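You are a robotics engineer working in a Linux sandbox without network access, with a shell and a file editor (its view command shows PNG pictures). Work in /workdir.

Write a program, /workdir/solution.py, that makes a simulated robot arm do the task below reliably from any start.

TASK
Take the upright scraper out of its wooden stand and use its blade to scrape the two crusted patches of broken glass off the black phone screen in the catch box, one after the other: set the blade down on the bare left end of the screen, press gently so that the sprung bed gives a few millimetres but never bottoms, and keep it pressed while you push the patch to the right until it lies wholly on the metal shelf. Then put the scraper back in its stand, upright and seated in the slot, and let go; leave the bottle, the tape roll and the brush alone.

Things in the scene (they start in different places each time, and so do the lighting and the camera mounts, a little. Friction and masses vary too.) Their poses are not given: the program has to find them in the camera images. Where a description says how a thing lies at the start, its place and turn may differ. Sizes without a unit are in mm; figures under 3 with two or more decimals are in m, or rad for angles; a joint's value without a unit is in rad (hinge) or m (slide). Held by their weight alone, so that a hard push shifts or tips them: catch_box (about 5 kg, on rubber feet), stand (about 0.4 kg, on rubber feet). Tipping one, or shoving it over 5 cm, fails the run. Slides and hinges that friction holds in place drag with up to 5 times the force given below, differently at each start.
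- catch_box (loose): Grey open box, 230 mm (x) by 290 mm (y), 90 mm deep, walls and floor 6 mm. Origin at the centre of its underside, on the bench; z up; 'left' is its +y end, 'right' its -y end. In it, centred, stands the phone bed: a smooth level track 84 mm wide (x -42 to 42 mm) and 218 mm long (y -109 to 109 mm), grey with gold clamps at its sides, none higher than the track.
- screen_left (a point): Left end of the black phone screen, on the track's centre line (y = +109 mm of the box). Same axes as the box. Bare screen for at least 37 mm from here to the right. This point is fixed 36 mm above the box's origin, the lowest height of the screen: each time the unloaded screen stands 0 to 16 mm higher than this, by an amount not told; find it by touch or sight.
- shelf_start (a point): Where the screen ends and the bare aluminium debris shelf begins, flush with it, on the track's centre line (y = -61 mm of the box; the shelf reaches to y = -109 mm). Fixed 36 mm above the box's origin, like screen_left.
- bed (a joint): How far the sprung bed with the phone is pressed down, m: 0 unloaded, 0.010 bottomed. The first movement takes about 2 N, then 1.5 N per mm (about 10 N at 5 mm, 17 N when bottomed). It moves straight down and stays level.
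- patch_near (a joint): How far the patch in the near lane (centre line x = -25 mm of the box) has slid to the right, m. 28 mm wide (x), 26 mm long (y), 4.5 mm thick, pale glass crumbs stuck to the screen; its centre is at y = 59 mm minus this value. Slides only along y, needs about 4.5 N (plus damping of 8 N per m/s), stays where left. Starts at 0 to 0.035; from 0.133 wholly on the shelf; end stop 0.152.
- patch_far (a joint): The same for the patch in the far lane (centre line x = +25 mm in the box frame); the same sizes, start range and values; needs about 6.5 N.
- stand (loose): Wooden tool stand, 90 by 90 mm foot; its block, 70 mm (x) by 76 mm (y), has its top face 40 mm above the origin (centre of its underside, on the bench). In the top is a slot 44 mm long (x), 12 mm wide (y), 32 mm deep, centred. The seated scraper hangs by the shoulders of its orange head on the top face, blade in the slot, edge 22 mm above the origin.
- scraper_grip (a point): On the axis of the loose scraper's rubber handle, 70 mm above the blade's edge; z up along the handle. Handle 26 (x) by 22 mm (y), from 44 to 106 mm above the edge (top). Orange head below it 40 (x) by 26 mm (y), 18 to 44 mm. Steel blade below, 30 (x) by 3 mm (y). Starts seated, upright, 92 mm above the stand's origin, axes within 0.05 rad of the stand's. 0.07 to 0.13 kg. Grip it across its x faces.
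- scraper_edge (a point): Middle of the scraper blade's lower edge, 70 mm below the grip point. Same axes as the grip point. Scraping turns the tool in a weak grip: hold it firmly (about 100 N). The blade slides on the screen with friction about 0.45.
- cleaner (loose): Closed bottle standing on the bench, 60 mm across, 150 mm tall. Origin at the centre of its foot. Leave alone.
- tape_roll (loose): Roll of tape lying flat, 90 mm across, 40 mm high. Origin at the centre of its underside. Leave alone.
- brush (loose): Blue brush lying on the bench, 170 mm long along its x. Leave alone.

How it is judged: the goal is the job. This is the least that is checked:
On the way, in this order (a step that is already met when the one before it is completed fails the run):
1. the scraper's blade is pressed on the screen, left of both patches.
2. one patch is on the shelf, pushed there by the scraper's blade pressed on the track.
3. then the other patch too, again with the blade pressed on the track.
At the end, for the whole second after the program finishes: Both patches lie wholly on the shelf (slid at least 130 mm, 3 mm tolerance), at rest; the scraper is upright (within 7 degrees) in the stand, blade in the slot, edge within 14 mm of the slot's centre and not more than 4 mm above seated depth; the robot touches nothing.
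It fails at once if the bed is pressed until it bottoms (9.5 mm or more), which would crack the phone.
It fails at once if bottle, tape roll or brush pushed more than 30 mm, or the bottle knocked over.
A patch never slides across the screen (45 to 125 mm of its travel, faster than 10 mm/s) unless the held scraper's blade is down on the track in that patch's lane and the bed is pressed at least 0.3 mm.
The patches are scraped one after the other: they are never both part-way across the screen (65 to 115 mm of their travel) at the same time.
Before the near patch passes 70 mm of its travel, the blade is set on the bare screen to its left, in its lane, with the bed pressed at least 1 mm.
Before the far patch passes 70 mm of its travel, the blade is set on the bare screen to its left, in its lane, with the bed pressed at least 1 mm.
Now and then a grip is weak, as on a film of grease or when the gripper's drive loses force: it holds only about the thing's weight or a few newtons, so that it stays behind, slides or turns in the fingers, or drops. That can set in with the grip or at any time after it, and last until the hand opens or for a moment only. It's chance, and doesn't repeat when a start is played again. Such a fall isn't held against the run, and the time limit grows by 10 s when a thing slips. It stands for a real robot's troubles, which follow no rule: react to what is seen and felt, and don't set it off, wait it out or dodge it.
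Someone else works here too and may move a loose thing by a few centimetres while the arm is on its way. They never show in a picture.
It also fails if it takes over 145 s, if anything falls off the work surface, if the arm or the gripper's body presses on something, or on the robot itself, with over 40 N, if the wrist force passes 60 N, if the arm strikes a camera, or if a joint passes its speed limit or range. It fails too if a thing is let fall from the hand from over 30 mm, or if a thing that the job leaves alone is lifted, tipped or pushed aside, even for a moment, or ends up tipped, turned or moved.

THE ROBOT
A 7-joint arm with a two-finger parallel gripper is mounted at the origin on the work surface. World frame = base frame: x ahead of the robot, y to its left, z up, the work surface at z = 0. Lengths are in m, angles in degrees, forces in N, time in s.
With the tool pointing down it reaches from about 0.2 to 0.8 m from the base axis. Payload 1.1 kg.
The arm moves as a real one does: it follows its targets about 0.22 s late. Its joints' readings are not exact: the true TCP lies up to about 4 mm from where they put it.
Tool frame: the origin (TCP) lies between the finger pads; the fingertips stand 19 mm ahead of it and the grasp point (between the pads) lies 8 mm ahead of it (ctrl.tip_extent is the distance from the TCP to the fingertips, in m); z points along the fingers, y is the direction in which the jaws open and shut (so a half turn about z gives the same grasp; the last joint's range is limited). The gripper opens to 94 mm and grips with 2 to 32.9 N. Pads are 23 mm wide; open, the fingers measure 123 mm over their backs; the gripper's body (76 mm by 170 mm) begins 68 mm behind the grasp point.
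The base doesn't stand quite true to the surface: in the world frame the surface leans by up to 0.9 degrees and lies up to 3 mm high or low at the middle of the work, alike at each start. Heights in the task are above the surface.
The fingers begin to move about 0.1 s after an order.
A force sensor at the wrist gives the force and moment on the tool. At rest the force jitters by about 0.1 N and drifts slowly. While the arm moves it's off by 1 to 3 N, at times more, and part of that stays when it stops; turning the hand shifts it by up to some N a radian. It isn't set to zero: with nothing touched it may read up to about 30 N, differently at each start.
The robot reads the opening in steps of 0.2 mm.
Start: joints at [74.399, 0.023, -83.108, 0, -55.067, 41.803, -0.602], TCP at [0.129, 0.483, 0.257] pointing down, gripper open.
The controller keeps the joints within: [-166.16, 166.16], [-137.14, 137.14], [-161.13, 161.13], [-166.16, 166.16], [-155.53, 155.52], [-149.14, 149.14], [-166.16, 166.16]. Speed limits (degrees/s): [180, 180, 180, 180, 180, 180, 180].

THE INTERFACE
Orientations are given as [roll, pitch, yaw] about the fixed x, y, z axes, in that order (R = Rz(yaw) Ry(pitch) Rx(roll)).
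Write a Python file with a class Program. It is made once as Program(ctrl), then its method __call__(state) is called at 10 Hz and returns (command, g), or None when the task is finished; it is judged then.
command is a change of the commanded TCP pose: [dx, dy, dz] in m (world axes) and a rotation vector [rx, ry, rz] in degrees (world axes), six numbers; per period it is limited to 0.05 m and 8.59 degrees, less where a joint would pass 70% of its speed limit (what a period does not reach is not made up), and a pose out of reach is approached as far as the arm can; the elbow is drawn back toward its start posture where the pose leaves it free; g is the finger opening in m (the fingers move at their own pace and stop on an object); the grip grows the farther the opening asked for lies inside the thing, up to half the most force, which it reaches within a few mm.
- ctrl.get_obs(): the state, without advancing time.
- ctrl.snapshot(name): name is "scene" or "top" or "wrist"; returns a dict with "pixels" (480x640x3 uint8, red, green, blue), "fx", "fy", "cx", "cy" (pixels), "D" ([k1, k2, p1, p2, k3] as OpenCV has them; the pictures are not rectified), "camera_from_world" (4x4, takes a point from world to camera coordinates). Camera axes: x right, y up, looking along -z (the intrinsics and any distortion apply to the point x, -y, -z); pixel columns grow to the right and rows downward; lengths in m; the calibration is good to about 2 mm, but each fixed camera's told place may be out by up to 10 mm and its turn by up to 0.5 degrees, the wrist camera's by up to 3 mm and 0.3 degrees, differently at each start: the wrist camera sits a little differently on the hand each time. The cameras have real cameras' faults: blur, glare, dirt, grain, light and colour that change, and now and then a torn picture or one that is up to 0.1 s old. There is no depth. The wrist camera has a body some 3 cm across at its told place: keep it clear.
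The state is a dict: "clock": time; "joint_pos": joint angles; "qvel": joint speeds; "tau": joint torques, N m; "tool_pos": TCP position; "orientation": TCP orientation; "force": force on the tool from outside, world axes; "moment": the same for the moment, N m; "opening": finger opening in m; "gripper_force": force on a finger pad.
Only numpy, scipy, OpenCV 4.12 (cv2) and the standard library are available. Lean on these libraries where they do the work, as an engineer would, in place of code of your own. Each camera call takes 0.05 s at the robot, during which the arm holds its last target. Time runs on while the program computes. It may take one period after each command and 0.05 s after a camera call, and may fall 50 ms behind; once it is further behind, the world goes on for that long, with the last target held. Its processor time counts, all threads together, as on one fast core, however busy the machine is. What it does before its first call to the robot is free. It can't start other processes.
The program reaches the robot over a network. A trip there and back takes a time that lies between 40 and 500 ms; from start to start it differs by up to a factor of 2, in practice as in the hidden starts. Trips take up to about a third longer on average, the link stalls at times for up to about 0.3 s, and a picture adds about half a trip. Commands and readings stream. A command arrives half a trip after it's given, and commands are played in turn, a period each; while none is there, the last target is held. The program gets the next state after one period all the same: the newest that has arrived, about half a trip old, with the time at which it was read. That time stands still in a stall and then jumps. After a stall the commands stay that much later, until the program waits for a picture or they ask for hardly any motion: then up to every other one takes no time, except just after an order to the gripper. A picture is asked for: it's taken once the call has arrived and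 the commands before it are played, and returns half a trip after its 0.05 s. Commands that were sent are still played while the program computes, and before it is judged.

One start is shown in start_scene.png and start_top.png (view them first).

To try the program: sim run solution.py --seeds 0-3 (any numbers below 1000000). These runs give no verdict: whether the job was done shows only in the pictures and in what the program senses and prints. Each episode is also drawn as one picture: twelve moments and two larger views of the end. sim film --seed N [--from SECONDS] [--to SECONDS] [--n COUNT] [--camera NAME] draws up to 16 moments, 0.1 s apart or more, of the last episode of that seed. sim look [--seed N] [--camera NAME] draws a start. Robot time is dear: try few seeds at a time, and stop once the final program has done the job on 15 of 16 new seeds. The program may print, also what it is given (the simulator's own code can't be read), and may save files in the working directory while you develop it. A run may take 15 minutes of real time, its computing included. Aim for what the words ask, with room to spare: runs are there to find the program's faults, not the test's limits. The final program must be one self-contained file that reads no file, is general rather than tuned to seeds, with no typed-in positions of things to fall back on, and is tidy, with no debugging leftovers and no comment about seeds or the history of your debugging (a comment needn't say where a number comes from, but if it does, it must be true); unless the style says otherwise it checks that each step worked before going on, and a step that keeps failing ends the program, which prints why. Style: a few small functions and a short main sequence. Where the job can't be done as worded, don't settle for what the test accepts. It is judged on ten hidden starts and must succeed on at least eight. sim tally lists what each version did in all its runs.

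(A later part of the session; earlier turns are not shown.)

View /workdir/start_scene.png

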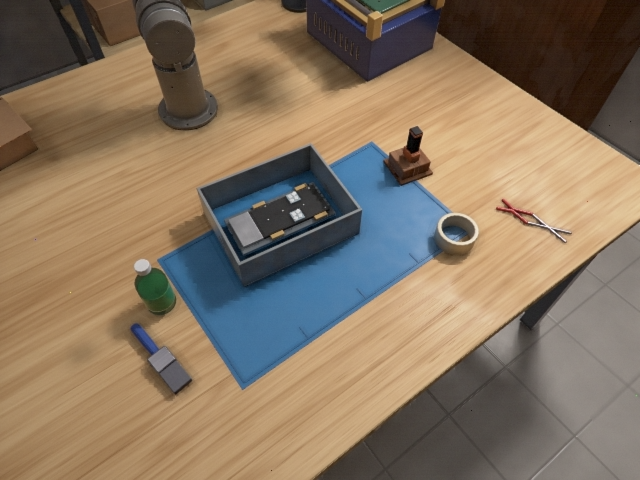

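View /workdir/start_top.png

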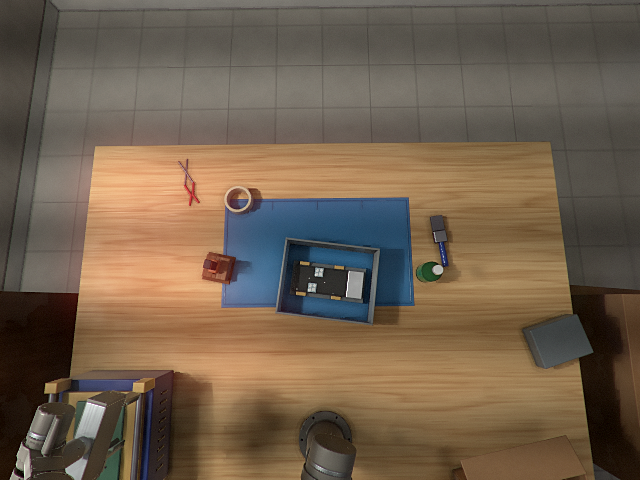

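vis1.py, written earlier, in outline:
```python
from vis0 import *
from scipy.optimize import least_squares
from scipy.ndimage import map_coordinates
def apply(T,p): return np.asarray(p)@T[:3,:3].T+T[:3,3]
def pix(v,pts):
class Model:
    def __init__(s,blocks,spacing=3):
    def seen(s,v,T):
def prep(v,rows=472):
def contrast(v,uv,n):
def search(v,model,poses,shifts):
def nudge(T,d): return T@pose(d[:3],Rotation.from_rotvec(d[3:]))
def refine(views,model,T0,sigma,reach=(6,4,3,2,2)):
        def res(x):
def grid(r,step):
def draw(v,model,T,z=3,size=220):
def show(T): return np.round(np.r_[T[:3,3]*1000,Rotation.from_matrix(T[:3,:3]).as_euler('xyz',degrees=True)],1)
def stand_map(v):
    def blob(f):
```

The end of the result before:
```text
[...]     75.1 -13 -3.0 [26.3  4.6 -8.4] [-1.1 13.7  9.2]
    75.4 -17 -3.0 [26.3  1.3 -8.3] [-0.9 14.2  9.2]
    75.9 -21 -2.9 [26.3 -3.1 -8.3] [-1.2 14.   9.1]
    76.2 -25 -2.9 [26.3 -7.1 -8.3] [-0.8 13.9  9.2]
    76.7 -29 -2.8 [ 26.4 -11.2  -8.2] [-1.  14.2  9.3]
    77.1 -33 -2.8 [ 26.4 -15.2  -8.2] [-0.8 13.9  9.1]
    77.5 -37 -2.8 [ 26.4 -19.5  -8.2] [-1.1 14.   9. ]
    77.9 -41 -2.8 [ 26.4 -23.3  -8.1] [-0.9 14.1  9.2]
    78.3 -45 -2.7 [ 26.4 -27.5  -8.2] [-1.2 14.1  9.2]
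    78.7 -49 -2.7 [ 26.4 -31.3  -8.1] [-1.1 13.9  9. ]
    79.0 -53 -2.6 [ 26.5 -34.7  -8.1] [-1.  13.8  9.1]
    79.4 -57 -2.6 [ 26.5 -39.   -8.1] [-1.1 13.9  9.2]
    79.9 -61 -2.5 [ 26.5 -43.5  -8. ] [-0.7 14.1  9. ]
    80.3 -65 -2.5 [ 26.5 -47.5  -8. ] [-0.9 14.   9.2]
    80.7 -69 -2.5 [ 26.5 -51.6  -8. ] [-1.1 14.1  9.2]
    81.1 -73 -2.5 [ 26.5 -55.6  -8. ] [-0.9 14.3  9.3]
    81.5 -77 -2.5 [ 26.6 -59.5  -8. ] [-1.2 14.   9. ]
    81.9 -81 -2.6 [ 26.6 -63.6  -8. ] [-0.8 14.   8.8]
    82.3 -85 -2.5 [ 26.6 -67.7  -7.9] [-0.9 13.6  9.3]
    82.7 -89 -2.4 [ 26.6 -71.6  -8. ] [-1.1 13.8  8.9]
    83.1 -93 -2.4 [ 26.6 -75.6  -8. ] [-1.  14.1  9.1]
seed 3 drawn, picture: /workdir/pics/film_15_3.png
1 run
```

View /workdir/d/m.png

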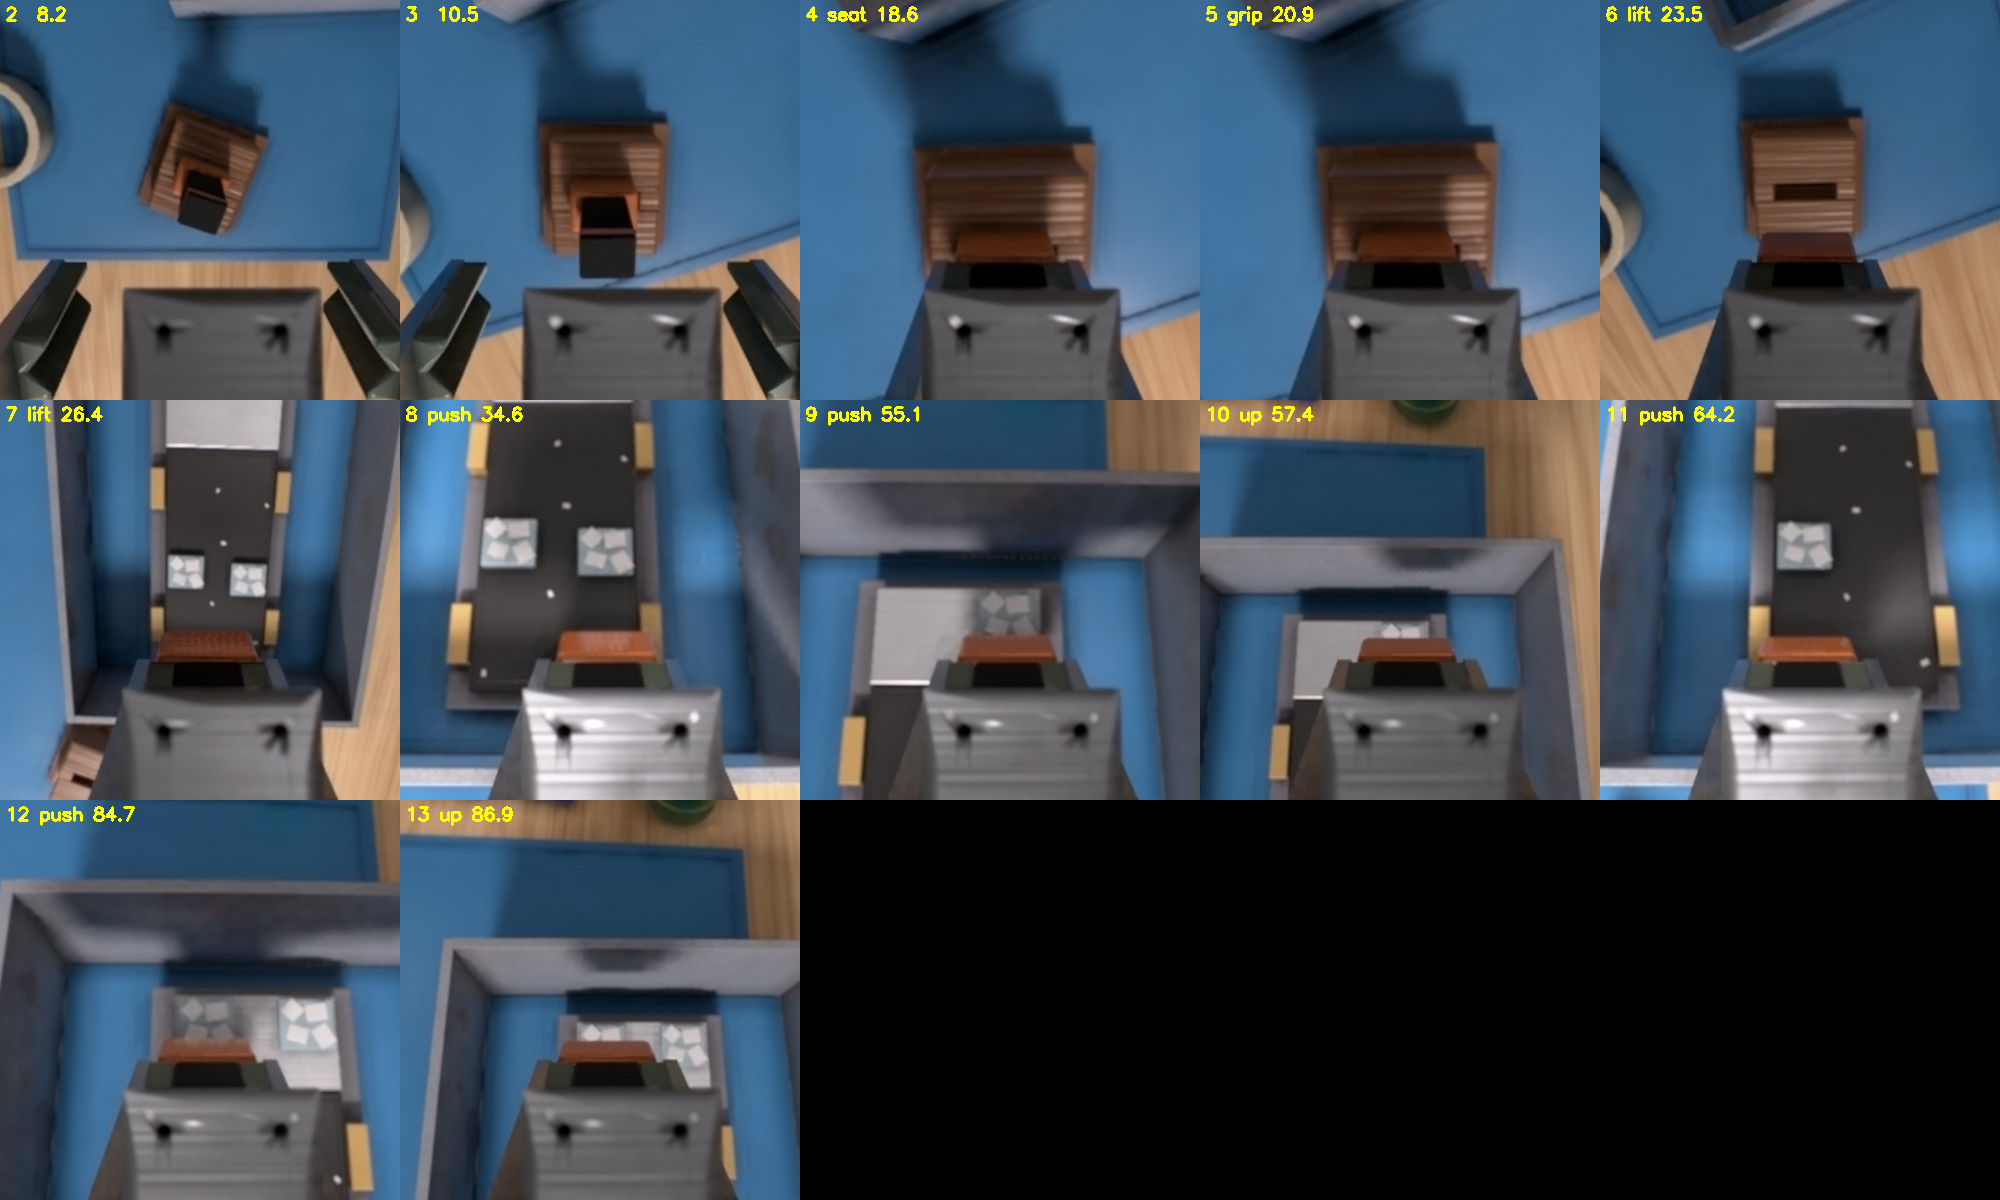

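```bash
cd /workdir; cat > t4.py <<'E'
from vis1 import *
import pickle,glob,time
def tcp(st): return pose(st['tool_pos'],Rotation.from_euler('xyz',st['orientation'],degrees=True))
HAND=pose(rot=Rotation.from_euler('xyz',[180,0,90],degrees=True))
M=Model(SCR,2); o=[]
def show2(q,T,M):
    v=prep(View(q),330); p,uv,n=M.seen(v,T); z=4; c=np.array([250,200])
    im=cv2.resize(np.clip(v.rgb[200:340,250:390,::-1]*1.5,0,255).astype('u1'),None,fx=z,fy=z,interpolation=cv2.INTER_CUBIC)
    for u in uv: cv2.circle(im,np.round((u-c+.5)*z-.5).astype(int),1,(0,255,0),-1)
    return im
P=Model([(13,22,-11.5,11.5,44,96),(-22,-13,-11.5,11.5,44,96)]+SCR,2)
p=pickle.load(open(sorted(glob.glob('d/x4_*'))[-1],'rb'))[0]
for i in (6,8,11): o.append(show2(p[i],tcp(p[i]['st'])@np.linalg.inv(HAND)@pose((0,0,-.063)),P))
p=pickle.load(open(sorted(glob.glob('d/x1_*'))[-1],'rb'))[0]
o.append(show2(p[7],tcp(p[7]['st'])@np.linalg.inv(HAND)@pose((0,0,-.087)),M))
q=p[12]; o2=[cv2.resize(q['pixels'][100:340,200:440,::-1],(746,746),interpolation=cv2.INTER_CUBIC)]
p=pickle.load(open(sorted(glob.glob('d/x3_*'))[-1],'rb'))[0]
for i in (9,11): o2.append(cv2.resize(p[i]['pixels'][100:340,200:440,::-1],(747,746),interpolation=cv2.INTER_CUBIC))
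cv2.imwrite('d/m.png',np.vstack([np.hstack(o),np.hstack(o2)]))
E
python3 t4.py
```

View /workdir/d/m.png

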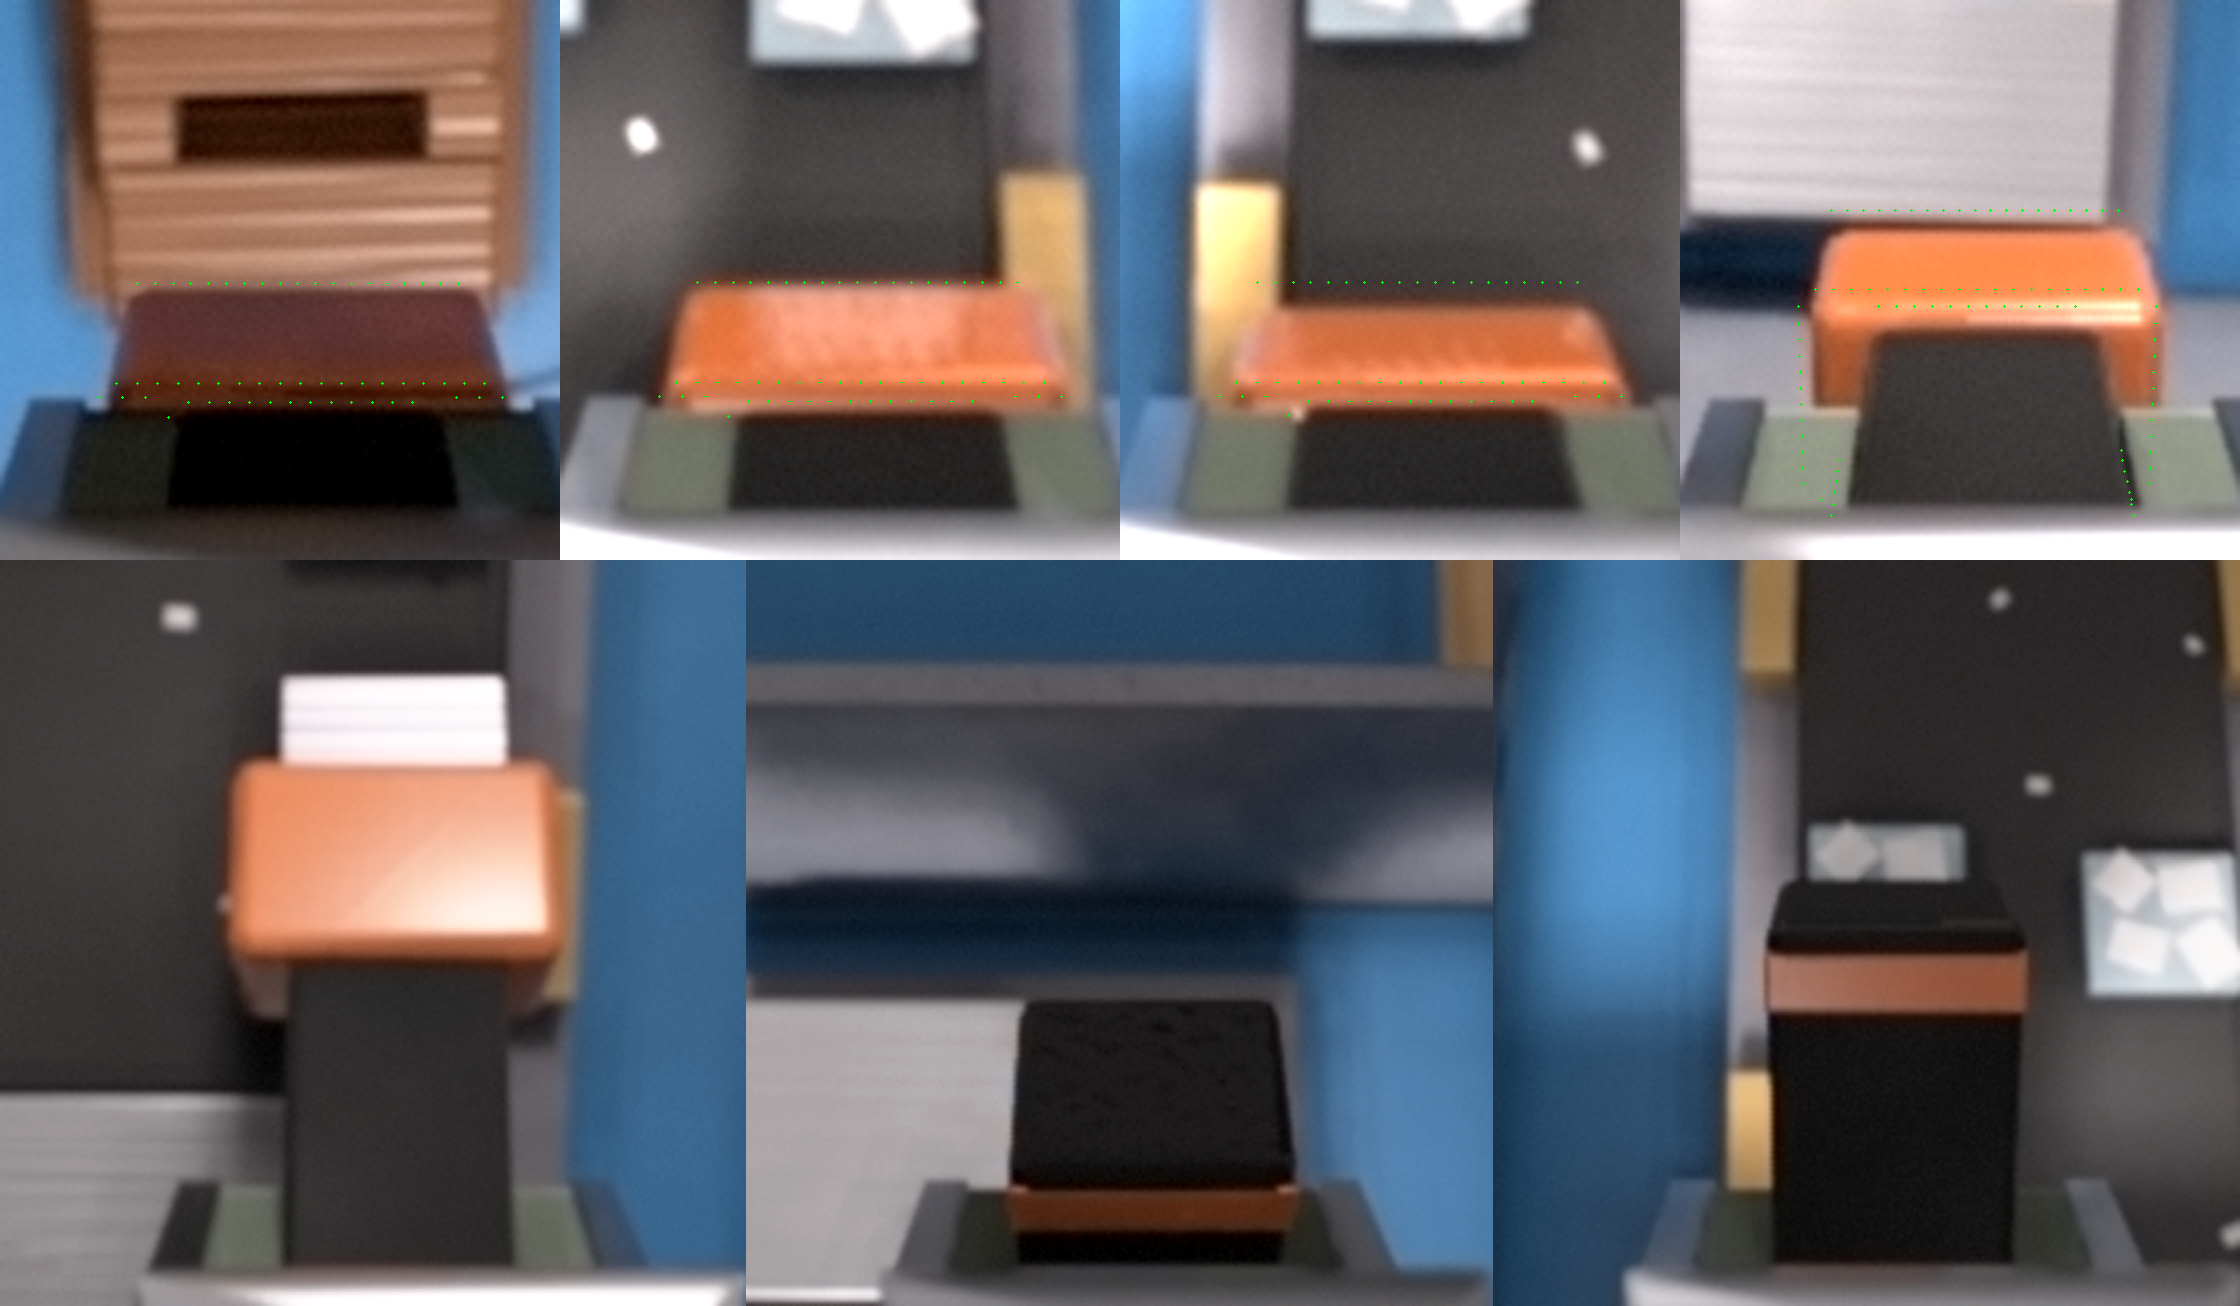

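```bash
cd /workdir; cat > solution.py <<'E'
"""Scrape two patches of glass off a phone screen and put the scraper back.

The gripper is far too weak to keep the scraper from turning by friction alone. So
the fingertips are seated on the shoulders of the scraper's head, and the scraper is
leaned like a chisel, which sends most of the load along its axis.

Poses are 4x4 matrices. Lengths are in m and angles in degrees unless noted. Steps
that move the arm are generators that yield one command per period.
"""
from collections import deque

import cv2
import numpy as np
from scipy.ndimage import median_filter
from scipy.optimize import least_squares
from scipy.spatial.transform import Rotation, Slerp

inv = np.linalg.inv

PERIOD = 0.1
OPEN, AROUND_HANDLE, SHUT = 0.07, 0.028, 0.0
SEATED_EDGE = 0.022         # the seated scraper's edge above the stand's origin
STAND_TOP = 0.040
SHOULDERS = 0.044           # the head's shoulders above the scraper's edge
FINGERTIPS = 0.019          # ahead of the TCP
LANES = {"near": -0.025, "far": 0.025}
BARE_END = 0.085            # y in the box frame where the blade is set down
SHELF_START = -0.061
STROKE_END = -0.067
BED_PRELOAD, BED_STIFFNESS = 2.0, 1500.0    # N, N/m
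MOST_PRESS, MOST_PUSH = 13.0, 24.0          # N
GOOD_FIT = 0.4


class Failure(Exception):
    """A step could not be done; the message says why."""


# ---------------------------------------------------------------- geometry

def pose(x=0.0, y=0.0, z=0.0, roll=0.0, pitch=0.0, yaw=0.0):
    T = np.eye(4)
    T[:3, :3] = Rotation.from_euler("xyz", [roll, pitch, yaw], degrees=True).as_matrix()
    T[:3, 3] = x, y, z
    return T


def apply(T, points):
    return np.asarray(points) @ T[:3, :3].T + T[:3, 3]


def angles(T):
    return Rotation.from_matrix(T[:3, :3]).as_euler("xyz", degrees=True)


def gap(A, B):
    """Distance and angle between two poses."""
    D = inv(A) @ B
    return np.linalg.norm(D[:3, 3]), np.degrees(Rotation.from_matrix(D[:3, :3]).magnitude())


def levelled(T):
    return pose(*T[:3, 3], yaw=angles(T)[2])


DOWN = pose(roll=180, yaw=90)       # jaws along x, wrist camera on the -y side
SEATED_GRIP = inv(pose(z=SHOULDERS + FINGERTIPS) @ DOWN)    # the scraper in the TCP frame


# ---------------------------------------------------------------- vision

class View:
    """An undistorted picture with its projection and its colour gradients."""

    def __init__(self, shot):
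        K = np.array([[shot["fx"], 0, shot["cx"]], [0, shot["fy"], shot["cy"]], [0, 0, 1]])
        camera = np.asarray(shot["camera_from_world"])
        self.rgb = cv2.undistort(shot["pixels"], K, np.asarray(shot["D"])).astype(np.float32)
        self.projection = K @ np.diag([1, -1, -1]) @ camera[:3]
        self.eye = inv(camera)[:3, 3]
        self.last_row = len(self.rgb) - 8
        opponent = cv2.transform(self.rgb, np.array([[1, 1, 1], [4, -4, 0], [0, 4, -4]]) / 3)
        light = cv2.blur(opponent[..., 0], (31, 31))[..., None] + 25
        self.coarse, self.fine = (
            [cv2.Sobel(cv2.GaussianBlur(opponent, None, blur), -1, dx, 1 - dx) * (blur / 8) / light
             for dx in (1, 0)] for blur in (2, 1))

    def pixels(self, points):
        h = apply(self.projection, points)
        return h[..., :2] / h[..., 2:]

    def plan(self, frame, low, high, step):
        """The picture as seen square-on on the xy plane of a frame; rows run along y."""
        grid = np.array([[step, 0, low[0]], [0, step, low[1]], [0, 0, 0], [0, 0, 1]])
        size = np.round(np.subtract(high, low) / step).astype(int) + 1
        return cv2.warpPerspective(self.rgb, self.projection @ frame @ grid, size,
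                                   flags=cv2.INTER_LINEAR | cv2.WARP_INVERSE_MAP)


class Model:
    """Points on the edges of blocks, each given as (x0, x1, y0, y1, z0, z1) in mm."""

    def __init__(self, blocks, spacing=3):
        blocks = np.reshape(blocks, (-1, 3, 2)) / 1000
        solid = blocks[np.ptp(blocks, axis=2).min(axis=1) > 0]
        self.low, self.high = solid[..., 0] + 2e-4, solid[..., 1] - 2e-4
        points, along = [], []
        for block in blocks:
            for axis in range(3):
                ticks = [np.unique(span) for span in block]
                count = int(np.ptp(block[axis]) * 1000 / spacing) + 1
                ticks[axis] = np.linspace(*block[axis], count)[1:-1]
                points.append(np.stack(np.meshgrid(*ticks), -1).reshape(-1, 3))
                along.append(np.tile(np.eye(3)[axis], (len(points[-1]), 1)))
        self.points, self.along = np.vstack(points), np.vstack(along)

    def visible(self, view, T):
        """The points in sight at pose T, their pixels, and the edge normals there."""
        points = self.points[:, None]
        ray = apply(inv(T), view.eye) - points + 1e-9
        a, b = (self.low - points) / ray, (self.high - points) / ray
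        enter, leave = np.minimum(a, b).max(axis=2), np.maximum(a, b).min(axis=2)
        uv = view.pixels(apply(T, self.points))
        tangent = view.pixels(apply(T, self.points + 1e-3 * self.along)) - uv
        length = np.linalg.norm(tangent, axis=1)
        keep = (~((enter < leave) & (leave > 0)).any(axis=1) & (length > 0.3 * length.max())
                & (uv > 8).all(axis=1) & (uv < (view.rgb.shape[1] - 8, view.last_row)).all(axis=1))
        return self.points[keep], uv[keep], tangent[keep, ::-1] * (1, -1) / length[keep, None]


def raised(blocks, mm):
    return np.add(blocks, (0, 0, 0, 0, mm, mm)).tolist()


SCRAPER_BLOCKS = [(-15, 15, -1.5, 1.5, 0, 18), (-20, 20, -12.5, 12.5, 19, 44),
                  (-13, 13, -11, 11, 44, 106)]
STAND_BLOCKS = [(-45, 45, -45, 45, 0, 8), (-35, 35, -38, 38, 8, 40)]
SCRAPER = Model(SCRAPER_BLOCKS, spacing=2)
EMPTY_STAND = Model(STAND_BLOCKS + [(-22, 22, -6, 6, 40, 40)] * 3)     # the slot counts threefold
FULL_STAND = Model(STAND_BLOCKS + raised(SCRAPER_BLOCKS, 1000 * SEATED_EDGE))
BED = Model([(-42, 42, -109, -61, 0, 0)]        # shelf and clamps, z = 0 on the screen
            + [(x, x + 10, y, y + 30, 0, 0) for x in (-52, 42) for y in (-45, 62)])


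def contrast(gradients, uv, normals):
    """Strength of the colour edge across the given normals."""
    gx, gy = (cv2.remap(g, uv.astype(np.float32), None, cv2.INTER_LINEAR) for g in gradients)
    normals = normals.astype(np.float32)
    return np.linalg.norm(gx * normals[..., :1] + gy * normals[..., 1:], axis=-1)


def evidence(strength):
    return strength / (strength + 0.04)


def refine(view, model, start, spread):
    """Pull a pose onto the picture's edges. Returns it and the fit's quality, 0 to 1.

    spread holds the expected errors of start, as the arguments of pose()."""
    x, quality = np.zeros(6), 0.0
    for reach in (6, 4, 3, 2):
        points, uv, normals = model.visible(view, start @ pose(*x * spread))
        if len(points) < 12:
            return start, 0.0
        offsets = np.arange(-reach, reach + 0.1, 0.25)
        strength = contrast(view.fine, uv[:, None] + offsets[:, None] * normals[:, None],
                            normals[:, None])
        peak = (strength * np.exp(-0.5 * (offsets / reach) ** 2)).argmax(axis=1)
        weight = evidence(strength[np.arange(len(peak)), peak]) * (abs(offsets[peak]) < reach)
        edges = uv + offsets[peak, None] * normals
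        quality = np.mean(weight * (abs(offsets[peak]) < 1.5))

        def misfit(x):
            error = view.pixels(apply(start @ pose(*x * spread), points)) - edges
            return np.r_[weight * (error * normals).sum(axis=1), 0.7 * x]

        x = least_squares(misfit, x, loss="soft_l1", f_scale=0.5, max_nfev=5).x
    return start @ pose(*x * spread), quality


def find(view, model, guess, turn):
    """Find a thing that stands level, within 5 cm and a given turn of a guess."""
    ticks = np.arange(-0.051, 0.052, 0.003)
    shifts = np.stack(np.meshgrid(ticks, ticks, 0), -1).reshape(-1, 1, 3)
    candidates = []
    for yaw in range(-turn, turn + 1, 4):
        T = guess @ pose(yaw=yaw)
        points, _, normals = model.visible(view, T)
        if len(points) >= 12:
            some = slice(None, None, len(points) // 100 + 1)
            uv = view.pixels(apply(T, points[some]) + shifts)
            score = evidence(contrast(view.coarse, uv, normals[some])).mean(axis=1)
            candidates.append((score.max(), pose(*shifts[score.argmax(), 0]) @ T))
    candidates.sort(key=lambda candidate: -candidate[0])
    fits = [refine(view, model, T, (0.01, 0.01, 0.008, 0.2, 0.2, 5)) for _, T in candidates[:3]]
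    T, quality = max(fits, key=lambda fit: fit[1], default=(guess, 0.0))
    return levelled(T), quality


def see_grip(view, tcp):
    """The held scraper's pose in the TCP frame: it may have turned or slid in the fingers."""
    def support(T):
        _, uv, normals = SCRAPER.visible(view, T)
        if not len(uv):
            return 0.0
        return np.sum(evidence(contrast(view.fine, uv[None], normals)) - 0.45)

    pivot = pose(z=SHOULDERS)
    options = [tcp @ SEATED_GRIP @ pivot @ pose(x, roll=roll) @ pose(z=-slide) @ inv(pivot)
               for x in (-0.002, 0, 0.002) for roll in range(-60, 61, 3)
               for slide in (0, 0.003, 0.006, 0.01, 0.015, 0.02, 0.03, 0.04)]
    T, _ = refine(view, SCRAPER, max(options, key=support), (0.003, 0.001, 0.001, 1, 0.1, 0.1))
    return inv(tcp) @ T


def patch_edge(view, bed, lane):
    """The y of the left-most step from black screen to pale: a patch, or else the shelf."""
    step, low = 0.001, -0.075
    strip = view.plan(bed @ pose(lane, z=0.002), (-0.01, low), (0.01, BARE_END), step)
    shade = np.log(np.median(strip.mean(axis=2), axis=1) + 10)
    rise = np.convolve(shade, np.repeat([-1, 1], 5), "valid")
    last = np.flatnonzero(rise > 0.5 * rise.max())[-1]
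    first = max(last - 6, 0)
    return low + step * (first + rise[first:last + 1].argmax() + 4.5)


def spot_bed(views):
    """Rough pose of the phone bed from the fixed cameras."""
    step, half, area = 0.004, np.array([0.072, 0.128]), np.array([0.4, 0.5])
    template = np.full((65, 37, 3), (40, 90, 130), np.float32)      # the box's floor
    for corners, grey in (([(-42, -61), (42, 109)], 40), ([(-40, -109), (40, -61)], 190),
                          ([(-37, 30), (-13, 54)], 170), ([(13, 30), (37, 54)], 170)):
        a, b = np.round((np.divide(corners, 1000) + half) / step).astype(int)
        cv2.rectangle(template, a, b, (grey,) * 3, -1)
    template = cv2.GaussianBlur(template, None, 1)
    matches = []
    for view in views:
        for yaw in range(-48, 49, 4):
            frame = pose(0.5, 0, 0.044, yaw=yaw)
            scores = cv2.matchTemplate(view.plan(frame, -area, area, step), template,
                                       cv2.TM_CCOEFF_NORMED)
            _, score, _, corner = cv2.minMaxLoc(scores)
            matches.append((score, frame @ pose(*np.multiply(corner, step) - area + half)))
    return max(matches, key=lambda match: match[0])[1]


def spot_stands(views, bed):
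    """Likely places of the stand, best first: spots darker and redder than their surroundings."""
    step, low, high = 0.008, (0.1, -0.7), (0.9, 0.7)
    ring = np.round([(12 * np.cos(a), 12 * np.sin(a)) for a in np.arange(8) * np.pi / 4])

    def stands_out(image):
        around = [np.roll(cv2.blur(image, (3, 3)), shift, (0, 1)) for shift in ring.astype(int)]
        return median_filter(image, 7) - np.sort(around, axis=0)[-3]

    score = 0
    for view in views:
        plan = cv2.pyrDown(view.plan(pose(z=0.03), low, high, step / 2))
        red, green, _ = cv2.split(np.log(plan + 10))
        score += np.minimum(2 * stands_out(red - green), stands_out(-green)).clip(0)
    score = cv2.GaussianBlur(score, None, 2)
    y, x = np.indices(score.shape) * step + np.reshape(low[::-1], (2, 1, 1))
    in_box = (abs(apply(inv(bed), np.dstack([x, y, 0 * x]))[..., :2]) < (0.135, 0.165)).all(axis=2)
    score[in_box | (np.hypot(x, y) < 0.25) | (np.hypot(x, y) > 0.8)] = 0
    for _ in range(3):
        best = np.unravel_index(score.argmax(), score.shape)
        yield pose(x[best], y[best])
        score[np.hypot(x - x[best], y - y[best]) < 0.08] = 0


# ---------------------------------------------------------------- motion

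class Robot:
    """Keeps the commanded pose, the finger order and how the scraper sits in the hand."""

    def __init__(self, ctrl):
        self.ctrl = ctrl
        self.state = ctrl.get_obs()
        self.target = self.tcp
        self.fingers = OPEN
        self.grip = SEATED_GRIP

    @property
    def tcp(self):
        return pose(*self.state["tool_pos"], *self.state["orientation"])

    @property
    def holding(self):
        return self.fingers == SHUT and self.state["opening"] > 0.015

    def step(self, T):
        turn = Rotation.from_matrix(T[:3, :3] @ self.target[:3, :3].T).as_rotvec(degrees=True)
        shift = T[:3, 3] - self.target[:3, 3]
        self.target = T
        return np.r_[shift, turn], self.fingers

    def wait(self, seconds):
        for _ in range(round(seconds / PERIOD)):
            yield self.step(self.target)

    def move(self, *waypoints, speed=0.3):
        """Go through the waypoints with a smooth start and stop."""
        path = np.array([self.target, *waypoints])
        legs = [gap(a, b) for a, b in zip(path, path[1:])]
        times = np.cumsum([0] + [max(length / speed, turn / 75, 1e-3) for length, turn in legs])
        turn_at = Slerp(times, Rotation.from_matrix(path[:, :3, :3]))
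        for u in np.linspace(0, 1, int(1.5 * times[-1] / PERIOD) + 3)[1:]:
            t = times[-1] * min(u * u * (3 - 2 * u), 1)
            place = [np.interp(t, times, path[:, axis, 3]) for axis in range(3)]
            yield self.step(pose(*place, *turn_at(t).as_euler("xyz", degrees=True)))

    def tare(self):
        """Let the arm come to rest in free air and return the force reading there."""
        yield from self.wait(0.6)
        for _ in range(15):
            if gap(self.tcp, self.target)[0] < 0.002 and abs(self.state["qvel"]).max() < 1:
                break
            yield from self.wait(PERIOD)
        readings = []
        for _ in range(3):
            yield from self.wait(PERIOD)
            readings.append(self.state["force"])
        return np.mean(readings, axis=0)

    def touch_down(self, depth, speed):
        """Sink until something is felt; returns whether it was, within the given depth."""
        zero, top = (yield from self.tare()), self.target[2, 3]
        while self.state["force"][2] - zero[2] < 3:
            if self.tcp[2, 3] < top - depth:
                return False
            lead = self.tcp[2, 3] - self.target[2, 3]
            yield self.step(pose(z=-speed * PERIOD * (lead < 0.008)) @ self.target)
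        return True

    def look(self):
        """Take a wrist picture at rest in free air, and check the held scraper in it."""
        yield from self.wait(0.5)
        view = View(self.ctrl.snapshot("wrist"))
        self.state = self.ctrl.get_obs()
        self.target = self.tcp
        tips = view.pixels(apply(self.tcp, (-0.0115, 0, FINGERTIPS)))[1]
        view.last_row = tips        # the hand fills the picture below this row
        if self.holding:
            self.grip = see_grip(view, self.tcp)
            view.last_row = tips - 30
        return view

    def grip_is_sound(self):
        slide, turn = gap(*(grip @ pose(z=SHOULDERS) for grip in (self.grip, SEATED_GRIP)))
        return self.holding and slide < 0.006 and turn < 9


# ---------------------------------------------------------------- steps

def locate(robot, model, guess, viewpoint, turn=12, settled=0.012):
    """Look from a viewpoint relative to a thing until it is found where it was expected.

    Returns its pose and the picture; the pose is None if the thing is not to be seen."""
    for _ in range(4):
        yield from robot.move(guess @ viewpoint)
        view = yield from robot.look()
        found, quality = find(view, model, guess, turn)
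        if quality > GOOD_FIT:
            if gap(guess, found)[0] < settled:
                return found, view
            guess = found
    return None, view


def survey(robot):
    """Find the bed roughly, and the stand with the scraper in it."""
    views = [View(robot.ctrl.snapshot(name)) for name in ("top", "scene")]
    bed = spot_bed(views)
    viewpoint = pose(y=0.02, z=0.25) @ DOWN
    for guess in spot_stands(views, bed):
        if gap(robot.target, viewpoint)[1] > 90:    # turn clockwise: the last joint has room there
            halfway = (guess[:3, 3] + viewpoint[:3, 3] + robot.target[:3, 3]) / 2
            yield from robot.move(pose(*halfway, yaw=90) @ DOWN, guess @ viewpoint)
        stand, _ = yield from locate(robot, FULL_STAND, guess, viewpoint, turn=52, settled=0.06)
        if stand is not None:
            return bed, stand
    raise Failure("the stand with the scraper is nowhere to be seen")


def inspect_stand(robot, stand):
    """Poses of the stand and of the scraper, which must be upright in it."""
    stand, view = yield from locate(robot, FULL_STAND, stand, pose(y=-0.005, z=0.17) @ DOWN)
    if stand is not None:
        scraper, quality = refine(view, SCRAPER, stand @ pose(z=SEATED_EDGE),
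                                  (0.003, 0.003, 0.001, 0.3, 0.3, 2))
        if quality > GOOD_FIT:
            return stand, levelled(scraper)
    raise Failure("the scraper is not upright in its stand")


def take(robot, scraper):
    """Grip the handle across its x faces, fingertips on the head's shoulders, and lift."""
    hand = scraper @ inv(SEATED_GRIP)
    yield from robot.move(pose(z=0.075) @ hand, pose(z=0.012) @ hand, speed=0.15)
    yield from robot.wait(0.2)
    robot.fingers = AROUND_HANDLE
    if (yield from robot.touch_down(depth=0.025, speed=0.006)):
        yield from robot.wait(0.2)
        robot.fingers = SHUT
        yield from robot.wait(0.7)
    else:
        robot.fingers = OPEN
        yield from robot.wait(0.6)
    yield from robot.move(pose(z=0.105) @ hand, speed=0.15)
    yield from robot.look()


def chisel(lane, y, z):
    """The scraper's pose over the bed. It leans further back as the box's wall gives room."""
    return pose(lane, y, z, roll=-39 + 8 * np.exp(min(y - BARE_END, 0) / 0.02))


def stroke(robot, bed, lane, start):
    """Press the blade on the screen and push toward the shelf under force control.

    Returns None at the end of the lane, or the reason for stopping short."""
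    y, z = start, 0.012
    yield from robot.move(bed @ chisel(lane, y, z) @ inv(robot.grip), speed=0.15)
    zero = yield from robot.tare()
    unseen = deque(maxlen=8)    # height changes that the late readings do not show yet
    screen, speed = None, 0.0
    while robot.holding:
        _, push, press = (robot.state["force"] - zero) @ bed[:3, :3]
        edge = (inv(bed) @ robot.tcp @ robot.grip)[:3, 3]
        if edge[1] < STROKE_END:
            return None
        if press > MOST_PRESS or push > MOST_PUSH:
            return f"too much force ({press:.0f} N down, {push:.0f} N along)"
        if z < -0.03 or y < STROKE_END - 0.04:
            return "the blade does not follow"

        # The unloaded screen's height, as felt, stays put unless the scraper turns.
        felt = edge[2] + max(press - BED_PRELOAD, 0) / BED_STIFFNESS
        if y == start and (screen is None or press < 0.8):
            screen = felt if press > 1.5 else None
        elif abs(felt - screen) > 0.003:
            return "slip"
        else:
            screen += np.clip(felt - screen, -0.003 * speed, 0.003 * speed)

        # A harder push calls for a harder press, to keep the load along the scraper.
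        wanted = np.clip(5 + 0.32 * push, 7, 9.5)
        unseen.append(0.2 * ((press - wanted) / BED_STIFFNESS - sum(unseen)))
        z += unseen[-1]
        limit = min(0.013, 0.003 + 0.6 * (edge[1] - STROKE_END))
        speed = min(max(speed, 0.002) + 0.0003, limit) if press > 4.5 else 0.0
        y -= speed * PERIOD
        yield robot.step(bed @ chisel(lane, y, z) @ inv(robot.grip))
    return "slip"


def scrape(robot, bed):
    """Clear the lanes in turn. Returns the bed's pose, and False if a new grip is needed."""
    for _ in range(6):
        viewpoint = chisel(0, 0.105, 0.08) @ inv(robot.grip)
        bed, view = yield from locate(robot, BED, bed, viewpoint, settled=0.025)
        if bed is None:
            raise Failure("the phone bed is not to be seen")
        edges = {name: patch_edge(view, bed, x) for name, x in LANES.items()}
        left = [name for name in LANES if edges[name] > SHELF_START + 0.002]
        if not left or not robot.grip_is_sound():
            return bed, not left
        name = left[0]
        start = BARE_END if edges[name] > 0.03 else edges[name] + 0.015
        trouble = yield from stroke(robot, bed, LANES[name], start)
        back = bed @ pose(y=0.012, z=0.018) @ inv(bed) @ robot.target
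        yield from robot.move(back, pose(z=0.03) @ back)
        if trouble:
            print(f"{name} lane: stopped short: {trouble}")
        if trouble == "slip":
            yield from robot.move(bed @ viewpoint)
            return bed, False
    raise Failure("the patches will not go onto the shelf")


def put_back(robot, stand):
    """Lower the blade into the slot until the head rests on the stand, then let go."""
    for offset in (0, 0.004, -0.004, 0.008, -0.008):
        stand, _ = yield from locate(robot, EMPTY_STAND, stand, pose(y=0.005, z=0.19) @ DOWN,
                                     settled=0.02)
        if not robot.holding:
            break
        if stand is None:
            raise Failure("the stand is not to be seen")
        above = stand @ pose(y=offset, z=STAND_TOP + 0.008) @ inv(robot.grip)
        yield from robot.move(pose(z=0.03) @ above, above, speed=0.15)
        felt = yield from robot.touch_down(depth=0.036, speed=0.007)
        edge = (inv(stand) @ robot.tcp @ robot.grip)[2, 3]
        if felt and edge < (SEATED_EDGE + STAND_TOP) / 2:
            yield from robot.move(robot.tcp)
            break
        yield from robot.move(pose(z=0.03) @ above, speed=0.15)
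    else:
        raise Failure("the blade will not go into the slot")
    robot.fingers = OPEN
    yield from robot.wait(0.7)
    yield from robot.move(pose(z=0.08) @ robot.target, speed=0.15)
    return stand


def job(robot):
    bed, stand = yield from survey(robot)
    stand, scraper = yield from inspect_stand(robot, stand)
    for _ in range(5):
        yield from take(robot, scraper)
        done = False
        if robot.grip_is_sound():
            bed, done = yield from scrape(robot, bed)
        if robot.holding:
            stand = yield from put_back(robot, stand)
        robot.fingers = OPEN
        stand, scraper = yield from inspect_stand(robot, stand)
        if done:
            print("done: both patches are on the shelf and the scraper is in its stand")
            return
        print("the scraper slipped: taking a new grip")
    raise Failure("the scraper keeps slipping")


class Program:
    def __init__(self, ctrl):
        self.robot = Robot(ctrl)
        self.steps = job(self.robot)

    def __call__(self, state):
        self.robot.state = state
        try:
            return next(self.steps, None)
        except Failure as reason:
            print(f"stopped: {reason}")
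            return None
E
cat > t5.py <<'E'
from solution import *
import pickle,glob,time
np.set_printoptions(precision=1,suppress=True,linewidth=150)
def show(T): return np.r_[T[:3,3]*1000,angles(T)]
tcp=lambda q: pose(*q['st']['tool_pos'],*q['st']['orientation'])
def V(q,m=0):
    v=View(q); v.last_row=v.pixels(apply(tcp(q),(-.0115,0,.019)))[1]-m; return v
for f in sorted(glob.glob('d/p2_*'))+sorted(glob.glob('d/x4_*'))[-1:]:
    p=pickle.load(open(f,'rb'))[0]; t=time.process_time(); vs=[View(q) for q in p[:2]]; bed=spot_bed(vs); st=list(spot_stands(vs,bed)); print(f,show(bed),show(st[0]),time.process_time()-t)
    for i in (2,3,4)[:3 if 'p2' in f else 2]:
        g=pose(*tcp(p[4 if 'p2' in f else 3])[:2,3]); t=time.process_time(); T,q=find(V(p[i]),FULL_STAND,g,52); print('  stand',show(T),round(q,2),round(time.process_time()-t,2), 'scr',round(refine(V(p[i]),SCRAPER,T@pose(z=.022),(0.003, 0.003, 0.001, 0.3, 0.3, 2))[1],2))
    if 'x4' in f:
        for M in (EMPTY_STAND,FULL_STAND): T,q=find(V(p[6],30),M,g@pose(yaw=-20),12); print('  empty',show(T),q,refine(V(p[6]),SCRAPER,T@pose(z=.022),(0.003, 0.003, 0.001, 0.3, 0.3, 2))[1])
    for i in (5,6) if 'p2' in f else (7,8,11,13):
        v=V(p[i],30); T,q=find(v,BED,bed,12); print('  bed',show(T),round(q,2),[round(patch_edge(v,T,x)*1000,1) for x in LANES.values()])
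for f in sorted(glob.glob('d/x[34]_*')):
    p=pickle.load(open(f,'rb'))[0]; print(f)
    for i in range(5,14):
        t=time.process_time(); g=see_grip(V(p[i]),tcp(p[i])); print('  ',i,show(inv(SEATED_GRIP@pose(z=.044))@g@pose(z=.044)),show(inv(SEATED_GRIP)@g)[:3],round(time.process_time()-t,2))
E
python3 t5.py
```

```text
d/p2_1799215598.08.pkl [588.7  56.2  44.    0.    0.   -8. ] [460. 404.   0.   0.   0.   0.] 1.0774950369999998
  stand [460.6 416.5  -3.5   0.    0.  -16. ] 0.52 1.0 scr 0.72
  stand [457.6 416.5  -6.8   0.    0.  -15.6] 0.48 1.13 scr 0.69
  stand [456.5 415.9  -8.6   0.    0.  -16. ] 0.48 1.18 scr 0.57
  bed [575.4  54.1  46.2   0.    0.   -6.5] 0.84 [np.float64(61.5), np.float64(80.5)]
  bed [575.7  55.1  45.6   0.    0.   -6.5] 0.83 [np.float64(61.5), np.float64(61.5)]
d/p2_1799215598.17.pkl [486.8 -41.   44.    0.    0.    4. ] [572. 212.   0.   0.   0.   0.] 1.0793459610000005
  stand [574.1 238.2   4.    0.    0.  -20. ] 0.71 1.0 scr 0.75
  stand [574.3 238.4   2.    0.    0.  -20. ] 0.71 1.1 scr 0.75
  stand [574.  238.7   5.2   0.    0.  -19.8] 0.67 1.14 scr 0.7
  bed [473.9 -13.2  48.3   0.    0.    2.4] 0.82 [np.float64(54.5), np.float64(55.5)]
  bed [474.  -11.9  48.8   0.    0.    2.3] 0.84 [np.float64(49.5), np.float64(44.5)]
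d/p2_1799215599.25.pkl [476.9  22.5  44.    0.    0.   16. ] [532. 356.   0.   0.   0.   0.] 1.0303954789999992
  stand [700.3 196.2 -11.1   0.    0.   11.3] 0.46 0.94 scr 0.41
  stand [700.1 196.9  -5.    0.    0.   11.1] 0.43 1.11 scr 0.34
  stand [692.6 197.7   0.5   0.    0.   13.8] 0.4 1.11 scr 0.39
  bed [466.6  24.9  58.3   0.    0.   14.7] 0.82 [np.float64(76.5), np.float64(77.5)]
  bed [466.1  26.3  57.8   0.    0.   14.7] 0.83 [np.float64(37.5), np.float64(44.5)]
d/p2_1799215599.87.pkl [ 594.2 -134.4   44.     0.     0.    -8. ] [484. 396.   0.   0.   0.   0.] 1.029968568000001
  stand [709.8 203.7 -12.3   0.    0.  -37.9] 0.51 0.95 scr 0.41
  stand [709.3 203.2  -5.5   0.    0.  -36.7] 0.46 1.09 scr 0.39
  stand [710.3 197.4  -4.6   0.    0.   49.5] 0.43 1.13 scr 0.31
  bed [ 578.7 -157.7   46.6    0.     0.    -8.1] 0.84 [np.float64(54.5), np.float64(41.5)]
  bed [ 578.6 -156.9   46.     0.     0.    -8. ] 0.84 [np.float64(54.5), np.float64(41.5)]
d/x4_1799217102.20.pkl [486.8 -41.   44.    0.    0.    4. ] [572. 212.   0.   0.   0.   0.] 1.027936897
  stand [572.2 237.1   2.4   0.    0.  -19.4] 0.7 1.14 scr 0.73
  stand [572.3 237.4   0.6   0.    0.  -19.9] 0.67 1.13 scr 0.69
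  empty [571.9 236.2   5.    0.    0.  -20.5] 0.72557634 0.40165046
  empty [572.1 236.4   2.3   0.    0.  -20.7] 0.58657575 0.39361024
  bed [472.7 -14.8  49.2   0.    0.    2.4] 0.83 [np.float64(50.5), np.float64(45.5)]
  bed [471.9 -11.3  45.    0.    0.    2.3] 0.77 [np.float64(48.5), np.float64(43.5)]
  bed [472.8 -11.3  44.9   0.    0.    2.2] 0.76 [np.float64(-58.5), np.float64(43.5)]
  bed [473.6 -14.6  42.7   0.    0.    1.9] 0.77 [np.float64(14.5), np.float64(14.5)]
d/x3_1799216476.70.pkl
   5 [  2.2  14.9 -37.4  25.1   0.    0. ] [  2.2  33.5 -33.3] 1.33
   6 [ -0.6  -2.7 -15.5 -36.6  -0.    0. ] [ -0.6 -29.   -6.8] 1.4
   7 [ -0.7   0.8 -11.   -4.2  -0.   -0. ] [ -0.7  -2.4 -10.9] 1.41
   8 [-1.7 -3.8 -1.3 -4.2  0.   0. ] [-1.7 -7.  -1.2] 1.25
   9 [-1.5  2.9 -3.1 42.   0.  -0. ] [-1.5 32.3  8.2] 1.26
   10 [-0.9  9.3 -7.  47.3 -0.  -0. ] [-0.9 41.7  7.2] 1.26
   11 [  0.9 -18.7 -21.3 -35.3  -0.    0. ] [  1.  -44.1 -13.2] 1.37
   12 [ -2.1  11.5 -10.8  48.2  -0.    0. ] [-2.1 44.3  3.8] 1.38
   13 [  0.7 -13.2 -32.6 -12.   -0.1  -0. ] [  0.7 -22.3 -31.6] 1.38
d/x4_1799216729.02.pkl
   5 [  1.2  -2.2   0.9 -11.2  -0.   -0. ] [  1.2 -10.8   1.8] 1.36
   6 [ -0.5  -2.2  -9.9 -36.6   0.    0. ] [ -0.5 -28.4  -1.2] 1.41
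   7 [-0.7  1.3  0.6 -3.1 -0.   0. ] [-0.7 -1.1  0.7] 1.31
   8 [-1.2 -2.8  5.5 -9.5  0.   0. ] [ -1.2 -10.    6.1] 1.34
   9 [ -1.3  -1.9  -5.2 -14.8   0.   -0. ] [ -1.3 -13.1  -3.7] 1.22
   10 [ -1.2  -1.   -3.8 -13.5  -0.    0. ] [ -1.2 -11.3  -2.6] 1.35
   11 [ -0.3  -1.   -4.  -13.7  -0.    0. ] [ -0.3 -11.4  -2.7] 1.32
   12 [ -1.9  -4.7  -6.7 -16.6   0.    0. ] [ -1.9 -17.3  -4.9] 1.32
   13 [ -0.5  -3.1  -7.1 -12.6  -0.    0. ] [ -0.5 -12.7  -6. ] 1.36
d/x4_1799217102.20.pkl
   5 [  1.3  -2.2   1.1 -10.9  -0.   -0. ] [  1.3 -10.5   1.9] 1.3
   6 [ -0.4  -2.7  -9.1 -36.7   0.    0. ] [ -0.4 -29.   -0.4] 1.32
   7 [-0.6  0.8  0.5 -3.1 -0.   0. ] [-0.6 -1.6  0.6] 1.33
   8 [-0.8  0.8 -0.2 -3.4  0.  -0. ] [-0.8 -1.8 -0.1] 1.4
   9 [ -2.   18.2 -35.6  26.8  -0.    0. ] [ -2.   38.  -30.9] 1.36
   10 [ -0.8   0.9 -19.8   4.1  -0.    0. ] [ -0.8   4.  -19.7] 1.25
   11 [-1.7  0.2 -3.2  9.   0.  -0. ] [-1.7  7.  -2.7] 1.35
   12 [ -2.   18.2 -35.6  27.    0.    0. ] [ -2.   38.1 -30.8] 1.26
   13 [ -0.5   1.9 -20.    4.5  -0.    0. ] [ -0.5   5.4 -19.8] 1.13
```

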